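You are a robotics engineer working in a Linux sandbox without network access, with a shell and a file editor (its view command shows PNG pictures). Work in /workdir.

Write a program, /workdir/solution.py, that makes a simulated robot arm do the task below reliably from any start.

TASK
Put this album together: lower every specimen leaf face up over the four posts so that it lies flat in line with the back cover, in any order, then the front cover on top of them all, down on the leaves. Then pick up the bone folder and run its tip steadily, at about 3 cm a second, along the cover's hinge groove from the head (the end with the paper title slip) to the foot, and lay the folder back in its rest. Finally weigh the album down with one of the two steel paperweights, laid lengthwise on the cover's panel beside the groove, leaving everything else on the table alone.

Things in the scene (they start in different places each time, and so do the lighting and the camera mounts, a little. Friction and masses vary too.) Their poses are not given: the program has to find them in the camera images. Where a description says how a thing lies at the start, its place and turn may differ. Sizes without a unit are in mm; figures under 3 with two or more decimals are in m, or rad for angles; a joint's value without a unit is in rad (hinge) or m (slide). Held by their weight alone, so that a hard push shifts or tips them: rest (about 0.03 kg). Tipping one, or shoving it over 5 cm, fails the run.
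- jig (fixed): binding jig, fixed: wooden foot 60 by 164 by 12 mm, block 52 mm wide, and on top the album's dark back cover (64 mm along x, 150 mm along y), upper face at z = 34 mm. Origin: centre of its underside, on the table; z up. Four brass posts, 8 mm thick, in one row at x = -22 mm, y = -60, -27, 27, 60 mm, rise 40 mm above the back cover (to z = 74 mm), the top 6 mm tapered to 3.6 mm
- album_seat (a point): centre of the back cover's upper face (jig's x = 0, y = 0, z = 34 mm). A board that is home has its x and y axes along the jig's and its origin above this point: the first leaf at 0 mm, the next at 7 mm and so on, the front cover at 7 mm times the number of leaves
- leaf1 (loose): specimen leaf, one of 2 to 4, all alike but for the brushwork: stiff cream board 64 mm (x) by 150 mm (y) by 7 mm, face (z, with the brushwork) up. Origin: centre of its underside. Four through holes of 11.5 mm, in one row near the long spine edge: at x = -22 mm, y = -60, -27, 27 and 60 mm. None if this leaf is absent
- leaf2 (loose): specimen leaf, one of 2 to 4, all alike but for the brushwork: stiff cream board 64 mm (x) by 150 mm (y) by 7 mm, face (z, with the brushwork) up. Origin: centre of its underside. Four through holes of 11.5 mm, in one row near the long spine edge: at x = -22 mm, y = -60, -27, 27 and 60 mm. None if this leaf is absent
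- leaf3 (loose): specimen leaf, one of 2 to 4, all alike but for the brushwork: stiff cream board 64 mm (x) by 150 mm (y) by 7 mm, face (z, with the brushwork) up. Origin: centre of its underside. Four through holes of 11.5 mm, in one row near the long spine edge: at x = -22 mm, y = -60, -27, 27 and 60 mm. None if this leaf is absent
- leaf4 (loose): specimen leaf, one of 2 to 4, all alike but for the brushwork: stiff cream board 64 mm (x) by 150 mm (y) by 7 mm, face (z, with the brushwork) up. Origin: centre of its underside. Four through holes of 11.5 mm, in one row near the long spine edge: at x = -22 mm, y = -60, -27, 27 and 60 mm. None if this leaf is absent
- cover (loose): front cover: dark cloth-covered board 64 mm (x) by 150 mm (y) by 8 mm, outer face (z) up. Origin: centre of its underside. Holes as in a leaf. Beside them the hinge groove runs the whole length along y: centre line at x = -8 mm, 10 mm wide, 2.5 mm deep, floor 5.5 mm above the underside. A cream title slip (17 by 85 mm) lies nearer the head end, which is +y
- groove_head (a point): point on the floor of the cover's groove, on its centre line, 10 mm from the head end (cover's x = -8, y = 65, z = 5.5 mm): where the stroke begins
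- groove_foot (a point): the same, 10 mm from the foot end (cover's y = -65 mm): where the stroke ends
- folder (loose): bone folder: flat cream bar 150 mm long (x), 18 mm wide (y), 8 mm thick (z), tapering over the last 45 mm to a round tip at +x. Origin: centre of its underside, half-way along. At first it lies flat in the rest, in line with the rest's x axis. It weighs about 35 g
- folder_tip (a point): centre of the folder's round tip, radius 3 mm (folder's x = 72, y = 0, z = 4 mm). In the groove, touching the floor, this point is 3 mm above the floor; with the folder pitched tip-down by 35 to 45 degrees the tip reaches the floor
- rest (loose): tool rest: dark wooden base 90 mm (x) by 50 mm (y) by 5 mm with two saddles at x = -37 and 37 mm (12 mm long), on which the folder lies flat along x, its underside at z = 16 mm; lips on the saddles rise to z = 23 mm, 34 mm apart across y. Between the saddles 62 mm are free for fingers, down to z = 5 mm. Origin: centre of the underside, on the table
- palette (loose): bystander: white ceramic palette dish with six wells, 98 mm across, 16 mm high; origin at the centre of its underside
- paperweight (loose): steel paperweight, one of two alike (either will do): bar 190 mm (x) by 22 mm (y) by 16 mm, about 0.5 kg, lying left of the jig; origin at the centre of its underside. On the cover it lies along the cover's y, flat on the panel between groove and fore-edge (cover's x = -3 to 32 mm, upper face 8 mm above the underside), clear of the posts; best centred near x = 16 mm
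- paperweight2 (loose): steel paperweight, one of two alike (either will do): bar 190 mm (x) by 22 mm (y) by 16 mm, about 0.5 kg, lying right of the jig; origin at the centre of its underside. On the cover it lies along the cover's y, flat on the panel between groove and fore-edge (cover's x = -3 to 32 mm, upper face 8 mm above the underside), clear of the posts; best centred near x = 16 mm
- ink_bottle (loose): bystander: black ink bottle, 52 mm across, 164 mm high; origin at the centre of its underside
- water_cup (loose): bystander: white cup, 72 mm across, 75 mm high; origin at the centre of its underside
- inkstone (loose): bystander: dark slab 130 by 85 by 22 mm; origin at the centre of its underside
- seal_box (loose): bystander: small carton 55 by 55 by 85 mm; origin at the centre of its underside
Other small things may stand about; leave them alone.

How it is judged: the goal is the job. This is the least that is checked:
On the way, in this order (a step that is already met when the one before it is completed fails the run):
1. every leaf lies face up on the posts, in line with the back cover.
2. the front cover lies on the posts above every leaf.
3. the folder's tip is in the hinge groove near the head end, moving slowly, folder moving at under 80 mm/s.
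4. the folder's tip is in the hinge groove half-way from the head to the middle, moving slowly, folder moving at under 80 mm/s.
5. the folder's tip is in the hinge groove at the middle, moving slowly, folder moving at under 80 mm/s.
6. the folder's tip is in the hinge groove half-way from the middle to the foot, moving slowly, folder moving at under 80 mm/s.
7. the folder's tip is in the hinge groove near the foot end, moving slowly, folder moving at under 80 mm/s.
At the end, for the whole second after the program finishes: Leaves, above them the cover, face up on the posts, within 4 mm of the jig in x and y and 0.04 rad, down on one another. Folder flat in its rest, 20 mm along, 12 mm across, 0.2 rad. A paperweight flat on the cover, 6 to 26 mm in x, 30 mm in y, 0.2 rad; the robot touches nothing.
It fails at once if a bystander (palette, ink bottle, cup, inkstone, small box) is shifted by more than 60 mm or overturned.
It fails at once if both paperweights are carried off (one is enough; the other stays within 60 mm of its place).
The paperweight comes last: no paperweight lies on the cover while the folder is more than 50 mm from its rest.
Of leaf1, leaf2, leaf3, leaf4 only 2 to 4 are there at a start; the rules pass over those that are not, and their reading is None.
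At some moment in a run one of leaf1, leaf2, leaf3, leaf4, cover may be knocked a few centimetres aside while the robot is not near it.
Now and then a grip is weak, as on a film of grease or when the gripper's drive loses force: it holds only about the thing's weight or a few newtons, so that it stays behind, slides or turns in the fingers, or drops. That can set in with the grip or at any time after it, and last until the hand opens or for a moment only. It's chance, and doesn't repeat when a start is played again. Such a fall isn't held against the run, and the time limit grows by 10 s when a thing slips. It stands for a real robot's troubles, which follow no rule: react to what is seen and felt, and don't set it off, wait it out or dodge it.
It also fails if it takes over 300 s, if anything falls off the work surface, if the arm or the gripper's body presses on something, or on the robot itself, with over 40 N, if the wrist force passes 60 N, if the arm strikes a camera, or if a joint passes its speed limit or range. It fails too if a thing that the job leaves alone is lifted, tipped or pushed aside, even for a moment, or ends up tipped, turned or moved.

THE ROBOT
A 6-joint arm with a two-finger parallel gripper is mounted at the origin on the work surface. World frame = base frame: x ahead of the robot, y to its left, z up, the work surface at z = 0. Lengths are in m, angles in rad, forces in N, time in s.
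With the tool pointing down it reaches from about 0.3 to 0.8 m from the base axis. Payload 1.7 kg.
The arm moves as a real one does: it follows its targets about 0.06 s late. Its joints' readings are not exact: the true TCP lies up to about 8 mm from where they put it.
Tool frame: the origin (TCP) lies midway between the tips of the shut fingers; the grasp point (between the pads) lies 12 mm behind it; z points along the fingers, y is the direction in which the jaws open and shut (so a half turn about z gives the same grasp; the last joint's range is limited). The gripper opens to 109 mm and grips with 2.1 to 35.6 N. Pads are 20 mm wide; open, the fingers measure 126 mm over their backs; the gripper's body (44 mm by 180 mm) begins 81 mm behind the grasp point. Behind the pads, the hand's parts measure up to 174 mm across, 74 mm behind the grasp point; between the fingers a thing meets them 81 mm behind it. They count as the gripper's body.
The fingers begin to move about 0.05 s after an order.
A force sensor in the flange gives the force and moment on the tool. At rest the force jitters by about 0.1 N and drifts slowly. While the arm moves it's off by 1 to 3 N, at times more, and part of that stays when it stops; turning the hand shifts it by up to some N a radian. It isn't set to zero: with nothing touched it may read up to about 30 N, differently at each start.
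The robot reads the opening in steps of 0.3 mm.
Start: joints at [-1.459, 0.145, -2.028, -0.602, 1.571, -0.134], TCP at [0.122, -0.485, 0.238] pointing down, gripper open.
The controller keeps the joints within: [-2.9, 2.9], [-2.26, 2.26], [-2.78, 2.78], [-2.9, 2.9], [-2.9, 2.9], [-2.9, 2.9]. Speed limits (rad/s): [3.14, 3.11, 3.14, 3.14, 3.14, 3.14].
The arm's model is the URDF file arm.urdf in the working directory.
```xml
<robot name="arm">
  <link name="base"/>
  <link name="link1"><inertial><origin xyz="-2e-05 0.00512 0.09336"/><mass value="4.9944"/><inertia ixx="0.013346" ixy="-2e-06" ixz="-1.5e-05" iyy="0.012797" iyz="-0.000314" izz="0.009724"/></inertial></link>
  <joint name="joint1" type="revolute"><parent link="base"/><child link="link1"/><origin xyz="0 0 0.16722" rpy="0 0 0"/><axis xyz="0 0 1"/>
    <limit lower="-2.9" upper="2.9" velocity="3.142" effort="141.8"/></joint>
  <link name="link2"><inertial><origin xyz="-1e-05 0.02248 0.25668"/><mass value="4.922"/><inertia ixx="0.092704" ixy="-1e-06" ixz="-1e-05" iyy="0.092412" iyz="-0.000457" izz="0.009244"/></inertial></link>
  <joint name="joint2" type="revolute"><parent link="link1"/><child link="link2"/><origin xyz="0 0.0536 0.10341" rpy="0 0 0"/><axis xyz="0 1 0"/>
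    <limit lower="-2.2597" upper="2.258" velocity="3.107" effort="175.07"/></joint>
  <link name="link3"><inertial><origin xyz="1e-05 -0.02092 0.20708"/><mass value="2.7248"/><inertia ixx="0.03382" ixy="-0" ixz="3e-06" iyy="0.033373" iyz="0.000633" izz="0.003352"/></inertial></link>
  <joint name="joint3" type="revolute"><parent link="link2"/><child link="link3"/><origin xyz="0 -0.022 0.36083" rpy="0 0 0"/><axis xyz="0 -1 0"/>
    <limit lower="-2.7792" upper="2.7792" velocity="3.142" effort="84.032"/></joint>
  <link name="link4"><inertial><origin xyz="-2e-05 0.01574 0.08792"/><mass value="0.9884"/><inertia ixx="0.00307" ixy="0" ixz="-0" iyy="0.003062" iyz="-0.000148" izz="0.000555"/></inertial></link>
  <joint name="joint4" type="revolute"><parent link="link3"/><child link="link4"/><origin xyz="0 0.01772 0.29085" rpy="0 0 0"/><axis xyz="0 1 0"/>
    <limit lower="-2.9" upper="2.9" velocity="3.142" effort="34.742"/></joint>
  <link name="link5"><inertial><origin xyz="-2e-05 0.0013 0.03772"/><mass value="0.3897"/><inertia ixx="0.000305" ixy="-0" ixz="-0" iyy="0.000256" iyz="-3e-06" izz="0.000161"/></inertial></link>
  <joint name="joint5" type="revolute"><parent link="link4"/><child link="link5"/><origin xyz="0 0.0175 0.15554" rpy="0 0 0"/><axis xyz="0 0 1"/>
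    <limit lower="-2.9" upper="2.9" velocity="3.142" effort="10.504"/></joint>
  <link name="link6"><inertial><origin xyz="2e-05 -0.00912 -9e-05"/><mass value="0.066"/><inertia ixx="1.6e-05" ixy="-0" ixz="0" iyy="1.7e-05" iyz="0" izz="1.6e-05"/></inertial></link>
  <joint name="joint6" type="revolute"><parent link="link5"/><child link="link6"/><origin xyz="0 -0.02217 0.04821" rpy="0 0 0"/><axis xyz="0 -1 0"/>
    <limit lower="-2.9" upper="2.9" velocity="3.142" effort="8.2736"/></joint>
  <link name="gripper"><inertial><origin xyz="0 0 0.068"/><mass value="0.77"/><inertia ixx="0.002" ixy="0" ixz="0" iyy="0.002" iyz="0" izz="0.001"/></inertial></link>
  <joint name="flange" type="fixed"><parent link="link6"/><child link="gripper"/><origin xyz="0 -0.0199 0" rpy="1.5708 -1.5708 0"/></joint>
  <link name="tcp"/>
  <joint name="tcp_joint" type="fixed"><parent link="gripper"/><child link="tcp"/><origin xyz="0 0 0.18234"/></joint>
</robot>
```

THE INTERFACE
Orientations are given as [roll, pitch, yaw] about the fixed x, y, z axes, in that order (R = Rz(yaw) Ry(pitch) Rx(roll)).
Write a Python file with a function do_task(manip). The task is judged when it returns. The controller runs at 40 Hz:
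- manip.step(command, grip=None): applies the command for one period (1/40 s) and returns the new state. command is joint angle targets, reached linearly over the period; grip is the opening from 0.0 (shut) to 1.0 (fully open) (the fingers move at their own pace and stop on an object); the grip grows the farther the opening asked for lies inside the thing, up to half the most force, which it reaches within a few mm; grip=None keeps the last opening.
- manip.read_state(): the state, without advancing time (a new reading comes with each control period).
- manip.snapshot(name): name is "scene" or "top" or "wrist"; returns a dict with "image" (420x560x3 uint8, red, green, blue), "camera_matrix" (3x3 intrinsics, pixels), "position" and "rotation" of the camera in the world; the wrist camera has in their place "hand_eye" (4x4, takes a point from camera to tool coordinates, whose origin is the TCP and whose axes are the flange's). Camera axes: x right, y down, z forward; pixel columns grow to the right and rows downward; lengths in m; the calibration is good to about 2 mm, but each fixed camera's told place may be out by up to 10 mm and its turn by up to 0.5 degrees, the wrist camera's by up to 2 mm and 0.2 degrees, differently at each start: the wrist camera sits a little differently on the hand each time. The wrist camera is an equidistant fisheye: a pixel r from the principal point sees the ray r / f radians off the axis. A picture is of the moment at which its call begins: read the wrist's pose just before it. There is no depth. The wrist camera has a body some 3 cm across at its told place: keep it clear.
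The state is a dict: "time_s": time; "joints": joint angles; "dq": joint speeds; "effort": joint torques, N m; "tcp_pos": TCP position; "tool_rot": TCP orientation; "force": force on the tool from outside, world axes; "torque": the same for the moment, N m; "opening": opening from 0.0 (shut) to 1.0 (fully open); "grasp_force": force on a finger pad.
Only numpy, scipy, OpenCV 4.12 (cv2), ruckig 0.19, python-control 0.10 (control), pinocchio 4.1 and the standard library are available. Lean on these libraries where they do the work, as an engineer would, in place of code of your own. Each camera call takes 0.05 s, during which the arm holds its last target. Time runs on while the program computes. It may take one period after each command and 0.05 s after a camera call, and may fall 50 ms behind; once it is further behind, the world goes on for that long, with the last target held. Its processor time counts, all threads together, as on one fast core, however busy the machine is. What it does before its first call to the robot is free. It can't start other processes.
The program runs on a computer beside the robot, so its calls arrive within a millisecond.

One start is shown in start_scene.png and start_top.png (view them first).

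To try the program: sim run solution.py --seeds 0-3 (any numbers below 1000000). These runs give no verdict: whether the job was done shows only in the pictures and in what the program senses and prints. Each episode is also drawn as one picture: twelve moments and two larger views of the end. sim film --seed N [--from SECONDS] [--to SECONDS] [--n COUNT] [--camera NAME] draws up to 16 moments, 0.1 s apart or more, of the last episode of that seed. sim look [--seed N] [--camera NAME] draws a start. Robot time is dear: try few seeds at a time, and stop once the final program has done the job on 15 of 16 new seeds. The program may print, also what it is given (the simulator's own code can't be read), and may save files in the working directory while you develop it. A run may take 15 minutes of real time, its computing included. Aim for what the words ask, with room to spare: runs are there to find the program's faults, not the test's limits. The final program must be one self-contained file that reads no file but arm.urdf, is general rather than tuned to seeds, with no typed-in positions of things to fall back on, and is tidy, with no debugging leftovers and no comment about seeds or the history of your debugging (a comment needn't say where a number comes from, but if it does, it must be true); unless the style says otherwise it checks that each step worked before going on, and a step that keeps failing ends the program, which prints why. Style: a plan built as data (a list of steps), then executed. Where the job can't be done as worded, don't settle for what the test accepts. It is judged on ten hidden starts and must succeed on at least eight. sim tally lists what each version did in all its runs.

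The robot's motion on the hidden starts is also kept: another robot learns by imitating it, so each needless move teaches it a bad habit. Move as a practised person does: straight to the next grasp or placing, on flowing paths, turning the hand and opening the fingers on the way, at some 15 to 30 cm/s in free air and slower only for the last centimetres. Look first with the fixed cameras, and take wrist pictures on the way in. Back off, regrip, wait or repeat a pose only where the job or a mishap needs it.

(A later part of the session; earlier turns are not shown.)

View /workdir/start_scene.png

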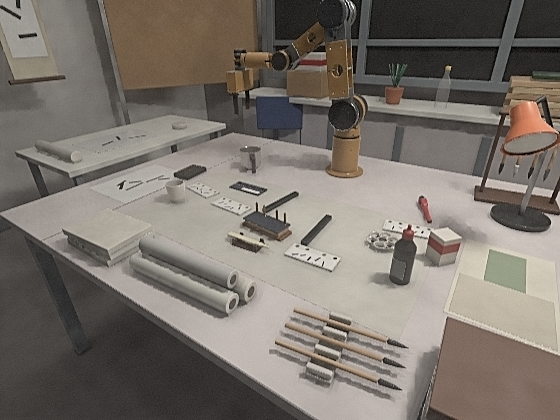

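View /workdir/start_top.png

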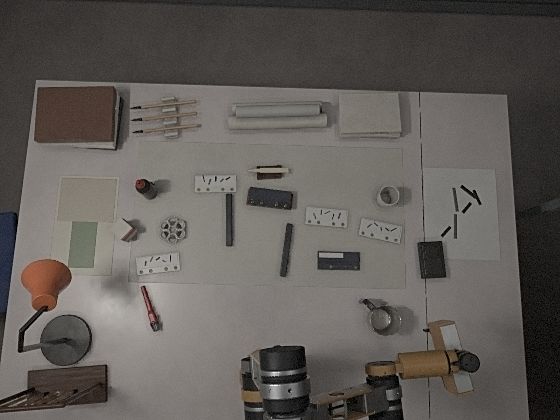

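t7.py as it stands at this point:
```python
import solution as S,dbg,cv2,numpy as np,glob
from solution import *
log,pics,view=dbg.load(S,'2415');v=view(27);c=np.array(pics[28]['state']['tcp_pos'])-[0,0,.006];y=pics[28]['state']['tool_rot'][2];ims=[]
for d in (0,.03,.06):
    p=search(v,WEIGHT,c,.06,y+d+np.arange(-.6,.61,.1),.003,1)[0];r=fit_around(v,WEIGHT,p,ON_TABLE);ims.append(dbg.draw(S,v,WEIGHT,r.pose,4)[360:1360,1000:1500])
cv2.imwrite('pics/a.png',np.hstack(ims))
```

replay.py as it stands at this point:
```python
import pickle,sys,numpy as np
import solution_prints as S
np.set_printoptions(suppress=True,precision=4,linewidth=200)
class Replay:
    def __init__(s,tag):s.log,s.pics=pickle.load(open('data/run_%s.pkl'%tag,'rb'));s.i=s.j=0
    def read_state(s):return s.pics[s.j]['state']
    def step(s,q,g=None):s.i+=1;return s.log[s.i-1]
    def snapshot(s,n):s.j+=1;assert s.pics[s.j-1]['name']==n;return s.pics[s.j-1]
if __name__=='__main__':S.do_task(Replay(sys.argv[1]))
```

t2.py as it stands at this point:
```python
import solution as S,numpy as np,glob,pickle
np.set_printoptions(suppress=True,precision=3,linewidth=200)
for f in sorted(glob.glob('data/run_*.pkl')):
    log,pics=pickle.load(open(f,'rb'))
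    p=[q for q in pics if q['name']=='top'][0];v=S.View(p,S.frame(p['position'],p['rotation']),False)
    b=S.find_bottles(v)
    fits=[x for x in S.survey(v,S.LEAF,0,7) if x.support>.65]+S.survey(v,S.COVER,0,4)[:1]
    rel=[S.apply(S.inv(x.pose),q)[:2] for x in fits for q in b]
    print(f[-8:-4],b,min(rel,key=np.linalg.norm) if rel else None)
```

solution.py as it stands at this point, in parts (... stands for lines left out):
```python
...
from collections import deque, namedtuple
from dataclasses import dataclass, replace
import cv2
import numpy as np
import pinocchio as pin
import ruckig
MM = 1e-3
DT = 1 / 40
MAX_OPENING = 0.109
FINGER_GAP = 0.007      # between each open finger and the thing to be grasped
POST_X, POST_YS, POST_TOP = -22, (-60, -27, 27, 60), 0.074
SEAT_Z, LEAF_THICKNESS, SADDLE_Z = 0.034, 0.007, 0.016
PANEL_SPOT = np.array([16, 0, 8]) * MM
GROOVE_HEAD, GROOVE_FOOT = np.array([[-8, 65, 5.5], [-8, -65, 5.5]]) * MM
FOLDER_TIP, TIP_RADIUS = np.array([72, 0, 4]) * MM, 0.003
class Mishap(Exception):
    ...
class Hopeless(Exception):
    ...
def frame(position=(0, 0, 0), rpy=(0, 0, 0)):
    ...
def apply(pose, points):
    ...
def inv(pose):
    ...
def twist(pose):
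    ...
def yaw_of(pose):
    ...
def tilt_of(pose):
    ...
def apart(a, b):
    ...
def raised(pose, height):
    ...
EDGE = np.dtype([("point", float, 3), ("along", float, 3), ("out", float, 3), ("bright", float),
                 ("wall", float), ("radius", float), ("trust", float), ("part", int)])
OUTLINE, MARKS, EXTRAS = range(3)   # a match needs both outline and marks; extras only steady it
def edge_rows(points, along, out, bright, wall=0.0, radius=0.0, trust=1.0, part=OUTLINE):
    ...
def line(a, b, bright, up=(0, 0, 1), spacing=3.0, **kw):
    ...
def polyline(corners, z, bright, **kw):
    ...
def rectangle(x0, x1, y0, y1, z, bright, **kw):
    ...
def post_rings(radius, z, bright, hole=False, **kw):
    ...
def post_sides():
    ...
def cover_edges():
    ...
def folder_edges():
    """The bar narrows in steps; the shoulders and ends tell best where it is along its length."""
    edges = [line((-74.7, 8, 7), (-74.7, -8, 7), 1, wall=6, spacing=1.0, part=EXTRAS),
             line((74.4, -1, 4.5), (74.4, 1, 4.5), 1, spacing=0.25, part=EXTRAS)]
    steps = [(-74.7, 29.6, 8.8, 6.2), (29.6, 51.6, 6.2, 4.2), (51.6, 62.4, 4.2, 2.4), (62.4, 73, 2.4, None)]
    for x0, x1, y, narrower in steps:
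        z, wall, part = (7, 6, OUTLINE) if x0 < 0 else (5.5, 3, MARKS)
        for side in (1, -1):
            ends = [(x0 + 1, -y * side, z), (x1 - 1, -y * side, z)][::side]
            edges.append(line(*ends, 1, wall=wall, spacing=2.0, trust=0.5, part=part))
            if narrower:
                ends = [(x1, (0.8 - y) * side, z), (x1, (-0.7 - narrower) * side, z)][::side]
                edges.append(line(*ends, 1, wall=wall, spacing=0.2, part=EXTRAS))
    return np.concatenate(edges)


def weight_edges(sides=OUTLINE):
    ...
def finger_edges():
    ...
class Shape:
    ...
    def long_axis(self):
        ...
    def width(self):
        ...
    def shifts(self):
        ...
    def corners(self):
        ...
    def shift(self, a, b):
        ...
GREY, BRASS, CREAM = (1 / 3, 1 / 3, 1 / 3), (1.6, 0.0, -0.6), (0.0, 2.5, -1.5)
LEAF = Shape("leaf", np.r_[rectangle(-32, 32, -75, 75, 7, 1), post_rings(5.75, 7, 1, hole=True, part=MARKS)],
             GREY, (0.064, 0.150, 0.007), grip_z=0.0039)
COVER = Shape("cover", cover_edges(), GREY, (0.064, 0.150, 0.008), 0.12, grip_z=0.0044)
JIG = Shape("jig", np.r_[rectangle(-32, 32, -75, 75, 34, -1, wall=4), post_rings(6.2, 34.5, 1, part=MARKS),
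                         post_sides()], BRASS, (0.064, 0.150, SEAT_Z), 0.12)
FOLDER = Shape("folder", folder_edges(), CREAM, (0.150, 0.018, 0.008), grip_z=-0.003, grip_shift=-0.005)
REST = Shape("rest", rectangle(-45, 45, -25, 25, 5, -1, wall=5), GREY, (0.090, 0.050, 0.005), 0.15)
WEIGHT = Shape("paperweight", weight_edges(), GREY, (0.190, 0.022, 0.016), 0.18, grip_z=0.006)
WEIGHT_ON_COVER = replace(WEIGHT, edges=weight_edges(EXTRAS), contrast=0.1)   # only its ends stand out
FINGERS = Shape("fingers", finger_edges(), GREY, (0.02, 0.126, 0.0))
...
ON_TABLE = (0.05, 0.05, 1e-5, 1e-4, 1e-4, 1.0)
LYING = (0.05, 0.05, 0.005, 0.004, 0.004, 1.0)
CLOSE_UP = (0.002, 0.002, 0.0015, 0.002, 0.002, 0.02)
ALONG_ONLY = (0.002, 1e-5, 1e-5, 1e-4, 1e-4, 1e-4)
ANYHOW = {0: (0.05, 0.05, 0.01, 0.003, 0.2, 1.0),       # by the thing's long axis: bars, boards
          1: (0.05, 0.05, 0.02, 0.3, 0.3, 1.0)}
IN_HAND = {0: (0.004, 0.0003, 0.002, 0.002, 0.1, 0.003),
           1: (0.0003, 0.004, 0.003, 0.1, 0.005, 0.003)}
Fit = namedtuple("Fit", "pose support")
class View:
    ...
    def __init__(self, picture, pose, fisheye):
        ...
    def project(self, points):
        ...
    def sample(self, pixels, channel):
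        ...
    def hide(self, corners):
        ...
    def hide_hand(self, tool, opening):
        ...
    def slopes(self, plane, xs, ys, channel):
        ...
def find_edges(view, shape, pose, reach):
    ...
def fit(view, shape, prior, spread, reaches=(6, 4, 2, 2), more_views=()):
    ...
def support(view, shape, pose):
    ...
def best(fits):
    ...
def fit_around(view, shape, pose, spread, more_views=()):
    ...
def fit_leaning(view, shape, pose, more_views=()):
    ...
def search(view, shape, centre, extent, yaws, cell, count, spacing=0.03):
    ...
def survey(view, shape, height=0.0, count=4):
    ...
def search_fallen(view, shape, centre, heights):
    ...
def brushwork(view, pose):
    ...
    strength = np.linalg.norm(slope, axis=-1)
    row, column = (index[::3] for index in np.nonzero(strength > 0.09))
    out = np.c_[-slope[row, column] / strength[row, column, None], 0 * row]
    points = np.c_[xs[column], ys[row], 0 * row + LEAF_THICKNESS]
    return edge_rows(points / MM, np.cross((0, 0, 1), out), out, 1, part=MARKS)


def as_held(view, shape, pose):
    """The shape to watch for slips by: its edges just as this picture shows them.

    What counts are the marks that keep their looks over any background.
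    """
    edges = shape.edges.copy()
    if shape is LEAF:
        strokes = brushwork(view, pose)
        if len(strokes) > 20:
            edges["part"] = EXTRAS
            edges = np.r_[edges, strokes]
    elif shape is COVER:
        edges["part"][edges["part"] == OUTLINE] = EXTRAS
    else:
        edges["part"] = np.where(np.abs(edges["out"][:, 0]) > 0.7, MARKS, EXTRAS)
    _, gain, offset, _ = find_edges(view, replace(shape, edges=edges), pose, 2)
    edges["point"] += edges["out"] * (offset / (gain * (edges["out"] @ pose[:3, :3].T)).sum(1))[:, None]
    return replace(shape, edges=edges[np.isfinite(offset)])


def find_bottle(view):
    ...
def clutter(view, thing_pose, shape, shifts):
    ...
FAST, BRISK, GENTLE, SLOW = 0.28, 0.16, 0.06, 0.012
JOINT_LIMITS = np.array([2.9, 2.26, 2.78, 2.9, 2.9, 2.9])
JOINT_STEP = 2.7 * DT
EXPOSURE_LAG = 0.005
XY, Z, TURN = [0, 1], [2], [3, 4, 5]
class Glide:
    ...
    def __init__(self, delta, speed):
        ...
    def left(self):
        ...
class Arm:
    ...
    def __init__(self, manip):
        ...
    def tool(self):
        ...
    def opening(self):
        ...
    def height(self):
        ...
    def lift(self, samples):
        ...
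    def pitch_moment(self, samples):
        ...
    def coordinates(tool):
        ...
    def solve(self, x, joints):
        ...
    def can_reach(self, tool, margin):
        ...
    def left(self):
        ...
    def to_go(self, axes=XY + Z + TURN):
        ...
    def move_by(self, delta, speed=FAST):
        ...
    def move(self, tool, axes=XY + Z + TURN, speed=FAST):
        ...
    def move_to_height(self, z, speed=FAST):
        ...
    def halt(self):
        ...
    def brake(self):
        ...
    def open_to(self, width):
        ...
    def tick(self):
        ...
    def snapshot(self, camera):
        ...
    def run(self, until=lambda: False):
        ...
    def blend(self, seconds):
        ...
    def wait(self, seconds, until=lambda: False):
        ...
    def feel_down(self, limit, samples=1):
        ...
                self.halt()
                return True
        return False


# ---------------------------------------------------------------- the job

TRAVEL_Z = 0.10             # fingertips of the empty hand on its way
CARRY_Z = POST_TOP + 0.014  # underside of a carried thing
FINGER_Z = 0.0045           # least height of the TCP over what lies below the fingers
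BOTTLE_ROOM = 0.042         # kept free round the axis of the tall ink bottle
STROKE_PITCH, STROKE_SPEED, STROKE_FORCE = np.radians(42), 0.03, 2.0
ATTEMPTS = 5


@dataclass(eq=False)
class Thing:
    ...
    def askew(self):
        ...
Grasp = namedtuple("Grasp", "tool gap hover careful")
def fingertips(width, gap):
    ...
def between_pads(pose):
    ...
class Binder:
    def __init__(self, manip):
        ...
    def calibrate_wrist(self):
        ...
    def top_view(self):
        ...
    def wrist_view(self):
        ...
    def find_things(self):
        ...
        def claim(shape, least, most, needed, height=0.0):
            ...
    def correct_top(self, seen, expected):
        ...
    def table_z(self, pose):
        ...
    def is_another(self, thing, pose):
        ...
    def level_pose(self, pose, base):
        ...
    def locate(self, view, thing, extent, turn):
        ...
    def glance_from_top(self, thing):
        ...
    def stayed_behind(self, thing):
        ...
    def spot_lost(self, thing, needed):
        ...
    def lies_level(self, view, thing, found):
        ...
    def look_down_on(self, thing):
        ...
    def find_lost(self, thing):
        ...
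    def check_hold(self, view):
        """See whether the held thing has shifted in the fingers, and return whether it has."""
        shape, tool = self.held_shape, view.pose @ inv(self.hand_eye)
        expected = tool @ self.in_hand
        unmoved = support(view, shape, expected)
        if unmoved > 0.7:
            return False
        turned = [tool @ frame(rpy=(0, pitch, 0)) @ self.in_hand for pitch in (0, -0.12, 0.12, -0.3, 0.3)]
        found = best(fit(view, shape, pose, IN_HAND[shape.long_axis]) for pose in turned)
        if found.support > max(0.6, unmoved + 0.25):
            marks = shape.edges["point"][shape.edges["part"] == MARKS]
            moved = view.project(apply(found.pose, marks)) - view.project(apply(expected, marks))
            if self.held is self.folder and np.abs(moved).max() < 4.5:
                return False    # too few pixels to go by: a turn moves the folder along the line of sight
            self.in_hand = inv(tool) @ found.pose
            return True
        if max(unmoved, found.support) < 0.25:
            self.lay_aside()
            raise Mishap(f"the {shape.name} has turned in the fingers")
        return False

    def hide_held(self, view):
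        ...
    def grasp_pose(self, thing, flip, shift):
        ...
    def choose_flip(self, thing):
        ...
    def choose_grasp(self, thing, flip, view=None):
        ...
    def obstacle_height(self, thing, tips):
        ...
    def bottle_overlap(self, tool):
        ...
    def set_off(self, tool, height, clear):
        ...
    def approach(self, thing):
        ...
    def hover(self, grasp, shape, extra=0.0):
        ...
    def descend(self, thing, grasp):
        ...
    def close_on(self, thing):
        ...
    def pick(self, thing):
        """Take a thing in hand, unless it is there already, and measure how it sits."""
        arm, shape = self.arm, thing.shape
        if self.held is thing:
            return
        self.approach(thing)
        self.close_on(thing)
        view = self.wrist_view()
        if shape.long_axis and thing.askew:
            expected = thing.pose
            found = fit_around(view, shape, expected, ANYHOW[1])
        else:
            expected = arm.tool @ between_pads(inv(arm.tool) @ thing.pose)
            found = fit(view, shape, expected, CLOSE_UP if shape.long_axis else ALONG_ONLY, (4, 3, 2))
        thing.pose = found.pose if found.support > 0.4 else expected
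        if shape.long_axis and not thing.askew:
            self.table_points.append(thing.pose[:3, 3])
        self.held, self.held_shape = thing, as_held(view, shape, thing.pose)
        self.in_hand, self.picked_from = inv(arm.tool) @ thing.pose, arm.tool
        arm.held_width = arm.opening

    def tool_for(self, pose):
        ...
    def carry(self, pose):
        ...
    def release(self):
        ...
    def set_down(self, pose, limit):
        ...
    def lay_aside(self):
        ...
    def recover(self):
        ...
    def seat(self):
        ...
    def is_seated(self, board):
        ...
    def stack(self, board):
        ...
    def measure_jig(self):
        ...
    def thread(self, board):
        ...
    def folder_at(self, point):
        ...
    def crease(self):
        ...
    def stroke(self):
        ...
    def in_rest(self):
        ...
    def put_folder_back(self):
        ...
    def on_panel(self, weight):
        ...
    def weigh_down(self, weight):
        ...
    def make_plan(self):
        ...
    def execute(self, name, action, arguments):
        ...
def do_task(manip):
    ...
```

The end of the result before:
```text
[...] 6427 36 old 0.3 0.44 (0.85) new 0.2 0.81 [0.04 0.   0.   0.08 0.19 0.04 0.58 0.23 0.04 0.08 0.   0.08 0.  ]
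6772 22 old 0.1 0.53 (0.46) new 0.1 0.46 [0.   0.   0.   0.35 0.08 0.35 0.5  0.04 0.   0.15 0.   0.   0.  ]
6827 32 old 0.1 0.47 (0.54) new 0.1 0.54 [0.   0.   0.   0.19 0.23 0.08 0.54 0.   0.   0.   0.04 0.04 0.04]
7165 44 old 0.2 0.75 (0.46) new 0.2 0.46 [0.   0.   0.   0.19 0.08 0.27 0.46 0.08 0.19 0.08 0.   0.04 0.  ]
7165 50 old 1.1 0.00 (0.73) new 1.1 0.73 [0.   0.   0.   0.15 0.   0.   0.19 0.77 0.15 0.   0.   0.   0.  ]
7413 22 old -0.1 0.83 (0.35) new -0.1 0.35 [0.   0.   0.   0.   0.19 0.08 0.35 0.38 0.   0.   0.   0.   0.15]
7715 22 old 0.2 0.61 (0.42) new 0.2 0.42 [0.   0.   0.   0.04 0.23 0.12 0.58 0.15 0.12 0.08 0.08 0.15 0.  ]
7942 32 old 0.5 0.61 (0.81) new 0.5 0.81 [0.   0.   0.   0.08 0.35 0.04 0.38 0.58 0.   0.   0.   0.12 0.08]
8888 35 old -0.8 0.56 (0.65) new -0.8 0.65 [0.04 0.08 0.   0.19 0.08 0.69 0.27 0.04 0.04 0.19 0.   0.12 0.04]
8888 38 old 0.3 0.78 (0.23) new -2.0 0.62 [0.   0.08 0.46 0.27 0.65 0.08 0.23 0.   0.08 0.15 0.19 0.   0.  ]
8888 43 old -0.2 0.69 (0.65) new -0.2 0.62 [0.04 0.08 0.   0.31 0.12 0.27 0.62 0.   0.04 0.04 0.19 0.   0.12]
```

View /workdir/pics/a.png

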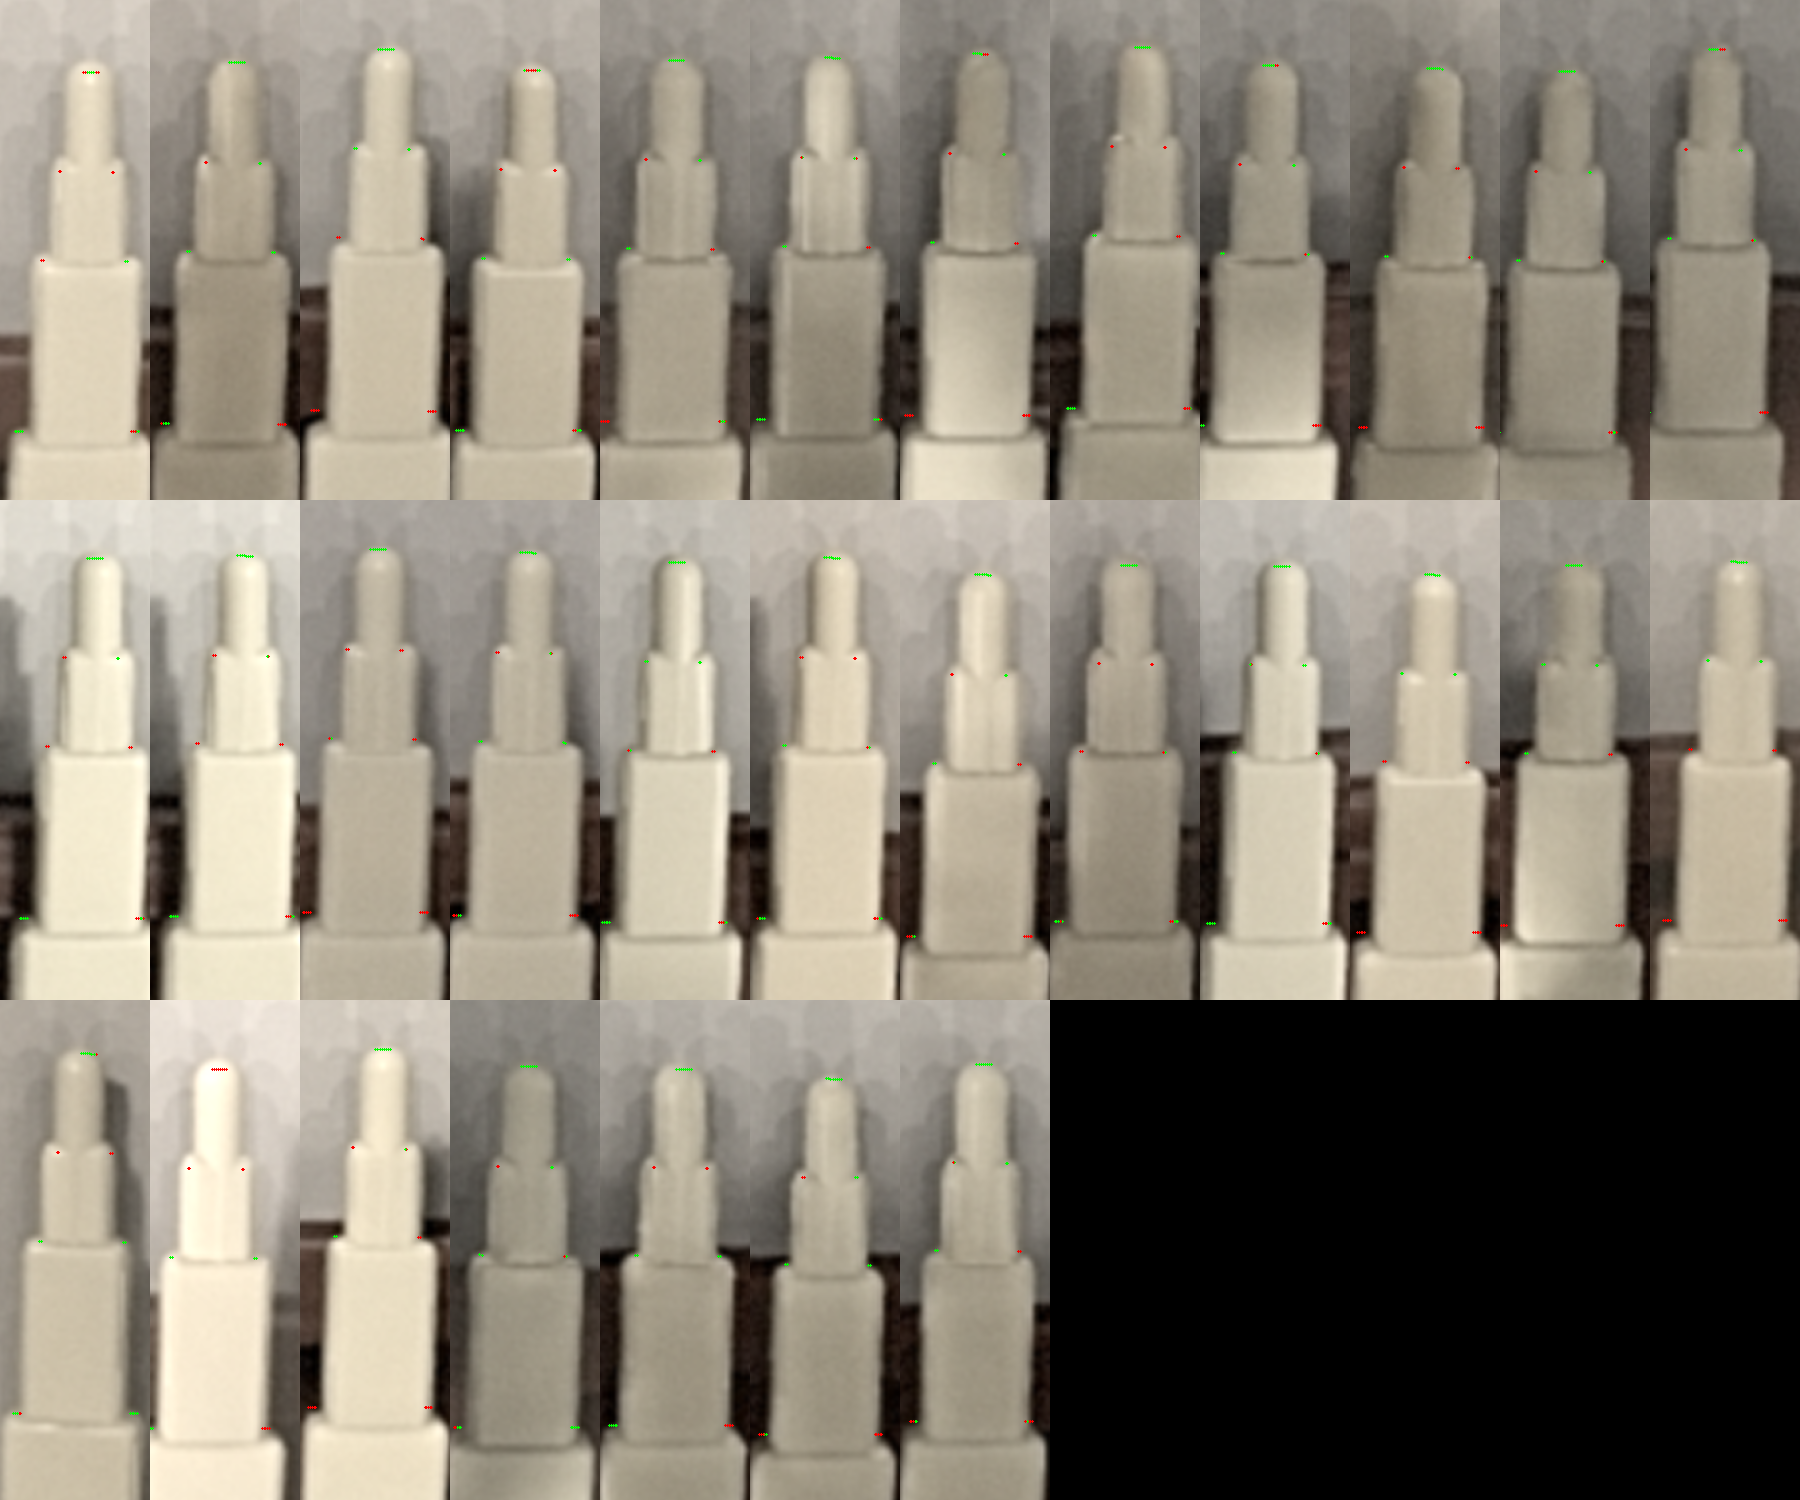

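```bash
cd /workdir && cat > t7.py <<'E'
import solution as S,dbg,numpy as np,glob,pickle,cv2
from solution import *
np.set_printoptions(suppress=True,precision=2,linewidth=200)
e=FOLDER.edges.copy();e=e[np.abs(e['out'][:,0])>.7];e['wall']=0;e['part']=MARKS
G=frame((FOLDER.grip_shift,0,FOLDER.grip_z),(np.pi,0,0));R=[]
xs=np.unique(e['point'][:,0].round(4))[1:];print(xs*1e3)
for f in sorted(glob.glob('data/run_*.pkl')):
    log,pics,view=dbg.load(S,f[-8:-4])
    for i,p in enumerate(pics):
        s=p['state']
        if p['name']=='wrist' and abs(s['opening']*.109-.0178)<.001 and s['tcp_pos'][2]<.025 and i and pics[i-1]['state']['opening']*.109>.025 and abs(s['tool_rot'][1])<.02:
            v=view(i);ex=v.tool@inv(G)
            _,g,o,_=find_edges(v,replace(FOLDER,edges=e,contrast=.06),ex,9);d=o/(g@ex[:3,0])*1e3
            R.append([np.nanmedian(d[np.abs(e['point'][:,0]-x)<1e-4]) for x in xs])
R=np.array(R);print(np.c_[R[:,:3]-R[:,3:],R[:,3]]);print(np.nanmedian(R[:,:3]-R[:,3:],0))
E
python3 t7.py 2>/dev/null
```

```text
[29.6 51.6 62.4 74.4]
[[ 0.38 -0.27  0.62  0.15]
 [ 0.99  0.07  0.28  0.27]
 [ 0.11 -0.42  0.71  2.61]
 [ 0.92 -0.06  0.56 -0.49]
 [-0.84 -0.25  0.07  1.25]
 [ 0.35  0.37  0.93  0.38]
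 [-0.58 -0.75  0.23  0.92]
 [ 1.34  0.02  1.56  0.91]
 [ 0.5   0.45  1.46  0.11]
 [-0.38  0.01  0.61  0.15]
 [ 0.09  0.39  0.92 -1.42]
 [ 0.42  0.34  1.23  1.23]
 [ 1.44 -0.05  1.1   0.03]
 [ 1.28 -0.09  1.06  0.35]
 [ 0.52 -0.13  0.82  0.42]
 [ 0.95  0.08  0.84  0.06]
 [ 0.45  0.05  1.11  0.05]
 [ 0.74 -0.09  0.6   0.39]
 [ 0.98  0.28  0.86 -0.23]
 [ 1.04  0.72  1.5  -0.55]
 [ 0.92  0.41  0.81  0.41]
 [ 0.62 -0.26  0.5   0.16]
 [-0.44  0.54  0.38  0.13]
 [ 0.17 -0.23  0.56  0.16]
 [ 0.68  0.21  0.53  1.25]
 [ 0.26 -0.28  0.83  0.76]
 [ 0.5   0.06  0.82  0.26]
 [-0.69  0.41  0.61  0.55]
 [ 0.63  0.2   0.47 -0.57]
 [-0.52  0.06  0.75 -1.83]
 [ 0.05  0.01  0.37 -0.24]]
[0.5  0.05 0.75]
```

```bash
cd /workdir && python3 - <<'E'
for fn in ('solution.py','solution_prints.py'):
    s=open(fn).read()
    def r(a,b):
        global s
        assert s.count(a)==1,(a,s.count(a))
        s=s.replace(a,b)
    def rr(a,b,new):
        global s
        i=s.index(a);j=s.index(b,i);s=s[:i]+new+s[j:]
    r("steps = [(-74.7, 29.6, 8.8, 6.2), (29.6, 51.6, 6.2, 4.2), (51.6, 62.4, 4.2, 2.4), (62.4, 73, 2.4, None)]","steps = [(-74.7, 30.0, 8.8, 6.2), (30.0, 51.7, 6.2, 4.2), (51.7, 63.0, 4.2, 2.4), (63.0, 73, 2.4, None)]")
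    r("edges.append(line(*ends, 1, wall=wall, spacing=0.2, part=EXTRAS))","edges.append(line(*ends, 1, spacing=0.2, part=EXTRAS))")
    r('''        edges["part"] = np.where(np.abs(edges["out"][:, 0]) > 0.7, MARKS, EXTRAS)
''','''        edges = by_its_ends(shape).edges
''')
    r('''def as_held(view, shape, pose):
''','''def by_its_ends(bar):
    """A bar's shape, to be judged by the edges that run across it."""
    edges = bar.edges.copy()
    edges["part"] = np.where(np.abs(edges["out"][:, 0]) > 0.7, MARKS, EXTRAS)
    return replace(bar, edges=edges)


def as_held(view, shape, pose):
''')
    rr("        if shape.long_axis and thing.askew:\n            expected",("        print(\"   inhand" if 'prints' in fn else "        thing.pose = found.pose if found.support > 0.4"),'''        expected = arm.tool @ between_pads(inv(arm.tool) @ thing.pose)
        if not shape.long_axis:
            found = best(fit(view, by_its_ends(shape), expected @ frame((along * MM, 0, 0)), ALONG_ONLY, (3, 2, 2))
                         for along in (0, -2, 2, -4, 4))
        elif thing.askew:
            expected = thing.pose
            found = fit_around(view, shape, expected, ANYHOW[1])
        else:
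            found = fit(view, shape, expected, CLOSE_UP, (4, 3, 2))
''')
    open(fn,'w').write(s)
E
python3 t6.py; for t in 8888 2537; do python3 replay.py $t 2>&1| sed -n '/crease/,/weigh/p' | head -24; done
```

```text
0474 26 old 0.1 0.88 (0.92) new 0.1 0.92 [0.   0.   0.   0.   0.   0.23 0.92 0.   0.   0.04 0.   0.   0.04]
1694 32 old 0.3 0.61 (0.81) new 0.3 0.81 [0.   0.   0.   0.   0.   0.04 0.69 0.31 0.   0.   0.   0.27 0.19]
1944 33 old 0.6 0.54 (0.27) new 2.5 0.96 [0.   0.   0.   0.   0.   0.   0.   0.27 0.58 0.38 0.   0.   0.19]
2415 22 old -0.5 0.71 (0.77) new -0.5 0.77 [0.   0.   0.   0.   0.   0.42 0.5  0.   0.   0.   0.35 0.   0.04]
2537 26 old 0.6 0.53 (0.54) new 1.1 0.58 [0.   0.   0.   0.   0.   0.   0.38 0.62 0.08 0.   0.19 0.19 0.  ]
2959 26 old 0.3 0.68 (0.77) new 0.3 0.77 [0.   0.08 0.   0.   0.04 0.08 0.81 0.35 0.04 0.   0.04 0.04 0.  ]
2986 26 old 0.9 0.55 (0.62) new 0.9 0.62 [0.   0.04 0.   0.   0.   0.38 0.27 0.62 0.   0.38 0.   0.04 0.  ]
3678 26 old 0.9 0.58 (0.38) new 1.8 0.62 [0.08 0.   0.08 0.   0.   0.19 0.19 0.35 0.5  0.04 0.   0.15 0.04]
3821 26 old 0.5 0.55 (0.54) new 0.5 0.54 [0.   0.   0.   0.   0.   0.38 0.35 0.42 0.04 0.12 0.   0.   0.  ]
3860 32 old 0.1 0.55 (0.65) new 0.1 0.65 [0.   0.   0.   0.08 0.08 0.23 0.62 0.19 0.04 0.04 0.12 0.12 0.23]
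4320 26 old -1.4 0.63 (0.73) new -1.5 0.73 [0.04 0.   0.12 0.23 0.42 0.58 0.12 0.12 0.08 0.08 0.19 0.   0.  ]
4320 30 old 1.3 0.74 (0.65) new 1.6 0.69 [0.   0.08 0.   0.   0.   0.04 0.31 0.5  0.54 0.   0.08 0.08 0.08]
5295 29 old -0.0 0.34 (0.73) new -0.0 0.73 [0.   0.   0.   0.   0.   0.08 0.77 0.42 0.04 0.15 0.   0.04 0.12]
5295 32 old 0.3 0.61 (0.88) new 0.2 0.85 [0.   0.   0.   0.   0.   0.   0.77 0.23 0.19 0.19 0.12 0.   0.08]
5297 26 old 0.4 0.58 (1.00) new 0.4 1.00 [0.   0.   0.   0.   0.   0.04 0.58 0.35 0.   0.08 0.   0.12 0.  ]
5297 31 old 0.1 0.74 (0.81) new 0.3 0.85 [0.   0.   0.   0.   0.   0.08 0.81 0.19 0.   0.   0.35 0.   0.  ]
5319 34 old 0.0 0.47 (0.92) new 0.0 0.92 [0.   0.   0.   0.   0.   0.   0.92 0.19 0.   0.15 0.12 0.   0.15]
5361 20 old 0.3 0.50 (0.81) new 0.3 0.81 [0.   0.   0.   0.   0.   0.04 0.81 0.27 0.   0.   0.   0.08 0.19]
5803 37 old -0.2 0.71 (0.73) new -0.2 0.58 [0.   0.   0.   0.   0.12 0.31 0.77 0.19 0.   0.   0.   0.   0.12]
6176 30 old -0.2 0.74 (0.81) new -0.6 0.58 [0.   0.04 0.   0.   0.   0.46 0.54 0.23 0.   0.   0.   0.   0.  ]
6427 36 old 0.6 0.42 (0.77) new 0.6 0.81 [0.   0.   0.   0.   0.   0.   0.42 0.65 0.   0.   0.04 0.   0.15]
6772 22 old 0.1 0.53 (0.92) new 0.1 0.96 [0.   0.   0.   0.   0.   0.23 0.81 0.15 0.   0.   0.19 0.   0.  ]
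6827 32 old 0.0 0.47 (0.58) new 0.0 0.58 [0.   0.   0.   0.   0.   0.31 0.58 0.12 0.23 0.04 0.   0.   0.27]
7165 44 old 0.1 0.76 (0.88) new 0.2 0.85 [0.   0.   0.   0.   0.12 0.08 0.92 0.   0.   0.19 0.08 0.12 0.08]
7165 50 old 1.3 0.00 (0.85) new 1.3 0.85 [0.   0.   0.   0.   0.   0.   0.04 0.81 0.19 0.08 0.   0.   0.  ]
7413 22 old 0.8 0.84 (0.69) new 0.8 0.69 [0.   0.   0.   0.   0.   0.   0.35 0.73 0.   0.04 0.   0.   0.  ]
7715 22 old 0.3 0.61 (0.77) new 0.1 0.81 [0.   0.   0.   0.   0.   0.12 0.81 0.19 0.   0.35 0.   0.19 0.27]
7942 32 old 0.6 0.66 (0.65) new 0.9 0.69 [0.   0.   0.   0.   0.   0.46 0.12 0.65 0.15 0.   0.   0.   0.12]
8888 35 old -0.5 0.58 (0.65) new -0.7 0.81 [0.   0.   0.   0.   0.08 0.58 0.54 0.04 0.08 0.15 0.15 0.15 0.27]
8888 38 old -1.8 0.76 (0.77) new -1.8 0.77 [0.   0.   0.23 0.27 0.81 0.15 0.04 0.19 0.23 0.04 0.19 0.08 0.  ]
8888 43 old -0.3 0.71 (0.73) new -0.3 0.65 [0.   0.   0.08 0.   0.04 0.54 0.5  0.27 0.   0.04 0.04 0.27 0.  ]
 33.0 s  crease the hinge
   look folder 0.97 [ 1.4  1.1 -0.9  0.  -0.  -0.5] 0.082
   inhand 0.69 [-0.7  0.   0.  -0.   0.   0. ] 0.0178 17.8
         it slipped from the fingers
 36.1 s  crease the hinge
   stayed 0.87 [ 0.1 -1.7  0.   0.  -0.   3.6]
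   look folder 0.89 [-0.2 -0.1 -0.  -0.   0.  -0.1] 0.049
   inhand 0.73 [ 0.3  0.  -0.  -0.  -0.   0. ] 0.0178 17.8
   hold folder 0.92
   cover 0.93 [ 1.8 -2.5  0.3  0.3  0.  -6.1]
   groove 0.0305
   sunk 0.0 -0.0339394001363664 0.378593263198422
   hold folder 0.12
   slip? 0.46 [  2.2   0.   -0.1  -0.  -24.9  -0.1]
         the folder gave way in the fingers during the stroke
 41.5 s  crease the hinge
   hold folder 0.17
   slip? 0.71 [   2.3   -0.1    0.8    0.  -210.8   -1.2]
   moved px 6.0
   rest 0.86 [-3.8 -2.8 -0.9  0.  -0.  44.4]
   set down False 0.0962
   folder 0.0 [ 0.  0.  0.  0. -0. -0.]
         the folder does not lie in its rest
 43.2 s  crease the hinge
 28.3 s  crease the hinge
   look folder 0.88 [-1.2 -0.1 -0.7 -0.  -0.   2.3] 0.081
   inhand 0.65 [ 0.9 -0.   0.   0.  -0.  -0. ] 0.0178 17.8
   hold folder 0.6
   slip? 0.6 [  0.2   0.1  -0.2  -0.  -19.9   0.1]
   cover 0.91 [-1.2 -3.6  0.3  0.9 -0.1 -2.6]
   groove -0.0011
   sunk 0.0023 -0.20507596225433355 1.7891357154813234
   hold folder 0.08
   slip? 0.6 [ -1.8   0.   -0.6   0.  -42.8  -0.1]
 37.6 s  put the folder back
   hold folder 0.2
   slip? 0.68 [ -0.5   0.1   0.   -0.  -29.    0.3]
   moved px 2.0
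   rest 0.9 [-3.4 -2.6 -0.7  0.  -0.   0.2]
   set down False -0.0001
   folder 0.68 [ 0.1 -0.2  0.  -0.  -5.6 -4.6]
 40.3 s  weigh the album down
```

```bash
cd /workdir && python3 - <<'E'
for fn in ('solution.py','solution_prints.py'):
    s=open(fn).read()
    i=s.index('            marks = shape.edges["point"]');j=s.index("            self.in_hand = inv(tool) @ found.pose",i)
    s=s[:i]+'''            slide, _, _, _, turn, _ = np.abs(twist(inv(expected) @ found.pose))
            if self.held is self.folder and slide < 0.003 and turn < 0.25:
                return False    # a small turn of the folder moves it along the line of sight
'''+s[j:]
    s=s.replace('''TRAVEL_Z = 0.10             # fingertips of the empty hand on its way
CARRY_Z = POST_TOP + 0.014  # underside of a carried thing
''','''TRAVEL_Z = 0.10             # fingertips of the empty hand on its way
CARRY_Z = POST_TOP + 0.014  # underside of a carried thing
''')
    open(fn,'w').write(s)
E
sim run dev.py --seeds 105; sim tally | tail -2
```

```text
seed 105: ran (41.52 s, 0.77 s of it while the program computed)
  peaks (forces smoothed over 0.04 s; joint_speed as a share of its limit): {'wrist_N': 5.92, 'joint_speed': 0.47}
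  printed:
      0.1 s  stack leaf 1
       look leaf 1.0 [-11.  -16.5  -6.6  -1.3   0.2  16.5] 0.081
       look2 0.92 [ 0.5 -0.1  0.3  0.3 -0.1 -0.5]
       inhand 0.81 [ 0.   0.2  0.1  0.3 -0.1  0.2] 0.0636 17.8
       hold leaf 0.94
       jig 0.79 [-2.5 -3.8  1.7  0.7  0.8  5.9]
       seat False [-0.5 -0.   0.1 -0.   1.1 -0.1]
       placed 0.92 [-0.5 -0.1 -0.7 -2.3  2.2 -0.4]
      8.6 s  stack leaf 2
       look leaf 1.0 [-5.1 -5.7  2.  -0.7  0.1 17.2] 0.083
       grasp 0.06 [0.    0.    0.004] (0.007, 0.022, False)
       look2 0.84 [ 0.6  0.1 -0.4 -0.2  0.   0.2]
       inhand 0.81 [ 0.1  0.1  0.1 -0.3 -0.   0.5] 0.0636 17.8
       hold leaf 0.96
       seat False [-0.2 -0.   0.3 -0.   0.5  0. ]
       placed 0.96 [-0.1 -0.1 -0.3  4.2 -0.5  0.5]
     15.2 s  stack the cover
       grasp 0.25 [-0.    -0.056  0.004] (0.007, 0.022, False)
       look cover 0.82 [-5.7 -1.6 -0.3 -0.2  0.3 13.5] 0.082
       grasp 0.17 [-0.    -0.056  0.004] (0.007, 0.022, False)
       look2 0.83 [ 0.6 -0.   0.  -0.1  0.2 -0.2]
       inhand 0.81 [ 0.5  0.   0.  -0.1  0.2 -3.9] 0.064 17.8
       hold cover 0.99
       seat False [-0.2  0.   0.2  0.2  0.6  0. ]
       placed 1.0 [-0.2  0.   0.1  0.5 -0.1 -0. ]
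     21.4 s  crease the hinge
       look folder 0.79 [-2.   2.3 -0.   0.  -0.  26.3] 0.082
       inhand 0.81 [-0.1 -0.   0.   0.  -0.  -0. ] 0.0178 17.8
       hold folder 0.42
       slip? 0.58 [ 0.8  0.  -0.7 -0.  -5.9 -0.6]
       cover 1.0 [ 0.3 -1.7  0.9 -0.3  0.1 -3.8]
       groove -0.003
       sunk 0.0014 -0.20239104899138072 2.0598355423883183
       hold folder 0.08
       slip? 0.38 [ -0.6   0.    0.4   0.  -78.6  -0.2]
     30.9 s  put the folder back
       hold folder 0.46
       slip? 0.58 [ -0.    0.   -0.4  -0.  -35.5  -0.2]
       rest 0.95 [-4.3  5.3 -0.   0.   0.  -9.9]
       set down False -0.0001
       folder 0.74 [ 0.2 -0.3  0.1  0.  -5.5 -2. ]
     33.3 s  weigh the album down
       look paperweight 0.99 [-1.5 -0.2  1.9  0.   0.  15.5] 0.085
       inhand 1.0 [-0.2  0.  -0.   0.   0.  -0. ] 0.0218 17.8
       set down False -0.0002
       weight 1.0 [-0.1  1.  -1.9  0.   0.3 -3.6]
    The album is bound.
    tag 5295 end 40.1667
seed 105 drawn, picture: /workdir/pics/film_61_105.png
1 run
version 11, drop3.py: 2 runs, on seeds 105,107; peak wrist force 11 N, highest fall 5 mm, largest shift of a thing to be left alone 3 mm
The program as it stands hasn't run.
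```

```bash
cd /workdir && sim tally | tail -6; diff <(grep -v 'print("   [a-zA-Z]' solution_prints.py) solution.py; awk 'length>120' solution.py; sim run solution.py --seeds 200-205 2>&1 | grep -v "drawn\|^  printed"; sim tally | tail -1
```

```text
version 7, drop2.py: 6 runs, on seeds 30-35; peak wrist force 19 N, highest fall 78 mm, largest shift of a thing to be left alone 0 mm
version 8, solution.py: 10 runs, on seeds 100-109; peak wrist force 11 N, highest fall 1 mm, largest shift of a thing to be left alone 2 mm
version 9, dev.py: 2 runs, on seeds 104-105; peak wrist force 6 N, highest fall 0 mm, largest shift of a thing to be left alone 0 mm
version 10, drop3.py: 1 runs, on seeds 107; peak wrist force 8 N, highest fall 0 mm, largest shift of a thing to be left alone 0 mm
version 11, drop3.py: 2 runs, on seeds 105,107; peak wrist force 11 N, highest fall 5 mm, largest shift of a thing to be left alone 3 mm
The program as it stands hasn't run.
14d13
< from scipy.spatial.transform import Rotation
170,174c169,173
<     channel: tuple          # mix of red, green and blue in which the edges show best
<     size: tuple             # extent along x and y, and height of the upper face
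<     contrast: float = 0.035  # least relative change in brightness that counts as an edge
<     grip_z: float = 0.0     # height of the TCP above the underside in a grasp
<     grip_shift: float = 0.0  # grasp point along the long axis
---
>     channel: tuple              # mix of red, green and blue in which the edges show best
>     size: tuple                 # extent along x and y, and height of the upper face
>     contrast: float = 0.035     # least relative change in brightness that counts as an edge
>     grip_z: float = 0.0         # height of the TCP above the underside in a grasp
>     grip_shift: float = 0.0     # grasp point along the long axis
925,926c924
<         cost, grasp = min(options, key=lambda option: option[0])
<         return grasp
---
>         return min(options, key=lambda option: option[0])[1]
1080c1078
<         touched = arm.feel_down(limit)
---
>         arm.feel_down(limit)
1162c1160
<         touched = arm.feel_down(7)
---
>         arm.feel_down(7)
1212d1209
<         h = arm.goal[2]
seed 200: ran (49.79 s, 0.72 s of it while the program computed)
  peaks (forces smoothed over 0.04 s; joint_speed as a share of its limit): {'wrist_N': 6.8, 'joint_speed': 0.66}
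      0.1 s  stack leaf 1
      8.2 s  stack leaf 2
     14.0 s  stack leaf 3
             it slipped from the fingers
     17.5 s  stack leaf 3
     22.4 s  stack the cover
     29.6 s  crease the hinge
     39.3 s  put the folder back
     42.2 s  weigh the album down
    The album is bound.
seed 201: ran (53.48 s, 0.71 s of it while the program computed)
  peaks (forces smoothed over 0.04 s; joint_speed as a share of its limit): {'wrist_N': 7.89, 'joint_speed': 0.66}
      0.1 s  stack leaf 1
      8.6 s  stack leaf 2
     14.5 s  stack leaf 3
     20.8 s  stack leaf 4
     27.2 s  stack the cover
     34.0 s  crease the hinge
     43.4 s  put the folder back
     46.0 s  weigh the album down
    The album is bound.
seed 202: ran (48.76 s, 0.81 s of it while the program computed)
  peaks (forces smoothed over 0.04 s; joint_speed as a share of its limit): {'wrist_N': 7.9, 'joint_speed': 0.55}
      0.1 s  stack leaf 1
      8.6 s  stack leaf 2
     15.3 s  stack leaf 3
     22.5 s  stack the cover
     28.8 s  crease the hinge
     38.6 s  put the folder back
     41.1 s  weigh the album down
    The album is bound.
seed 203: ran (41.4 s, 0.75 s of it while the program computed)
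  peaks (forces smoothed over 0.04 s; joint_speed as a share of its limit): {'wrist_N': 11.82, 'joint_speed': 0.61}
      0.1 s  stack leaf 1
      8.0 s  stack leaf 2
     14.7 s  stack the cover
     21.4 s  crease the hinge
     31.3 s  put the folder back
     33.9 s  weigh the album down
    The album is bound.
seed 204: ran (42.23 s, 0.83 s of it while the program computed)
  peaks (forces smoothed over 0.04 s; joint_speed as a share of its limit): {'wrist_N': 8.13, 'joint_speed': 0.64}
      0.1 s  stack leaf 1
     10.1 s  stack leaf 2
     16.1 s  stack the cover
     22.9 s  crease the hinge
     32.5 s  put the folder back
     34.8 s  weigh the album down
    The album is bound.
seed 205: ran (41.38 s, 0.72 s of it while the program computed)
  peaks (forces smoothed over 0.04 s; joint_speed as a share of its limit): {'wrist_N': 8.93, 'joint_speed': 0.42}
      0.1 s  stack leaf 1
      8.2 s  stack leaf 2
     14.9 s  stack the cover
     21.1 s  crease the hinge
     31.3 s  put the folder back
     33.9 s  weigh the album down
    The album is bound.
6 run
version 12, solution.py as it stands: 6 runs, on seeds 200-205; peak wrist force 12 N, highest fall 5 mm, largest shift of a thing to be left alone 0 mm
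```

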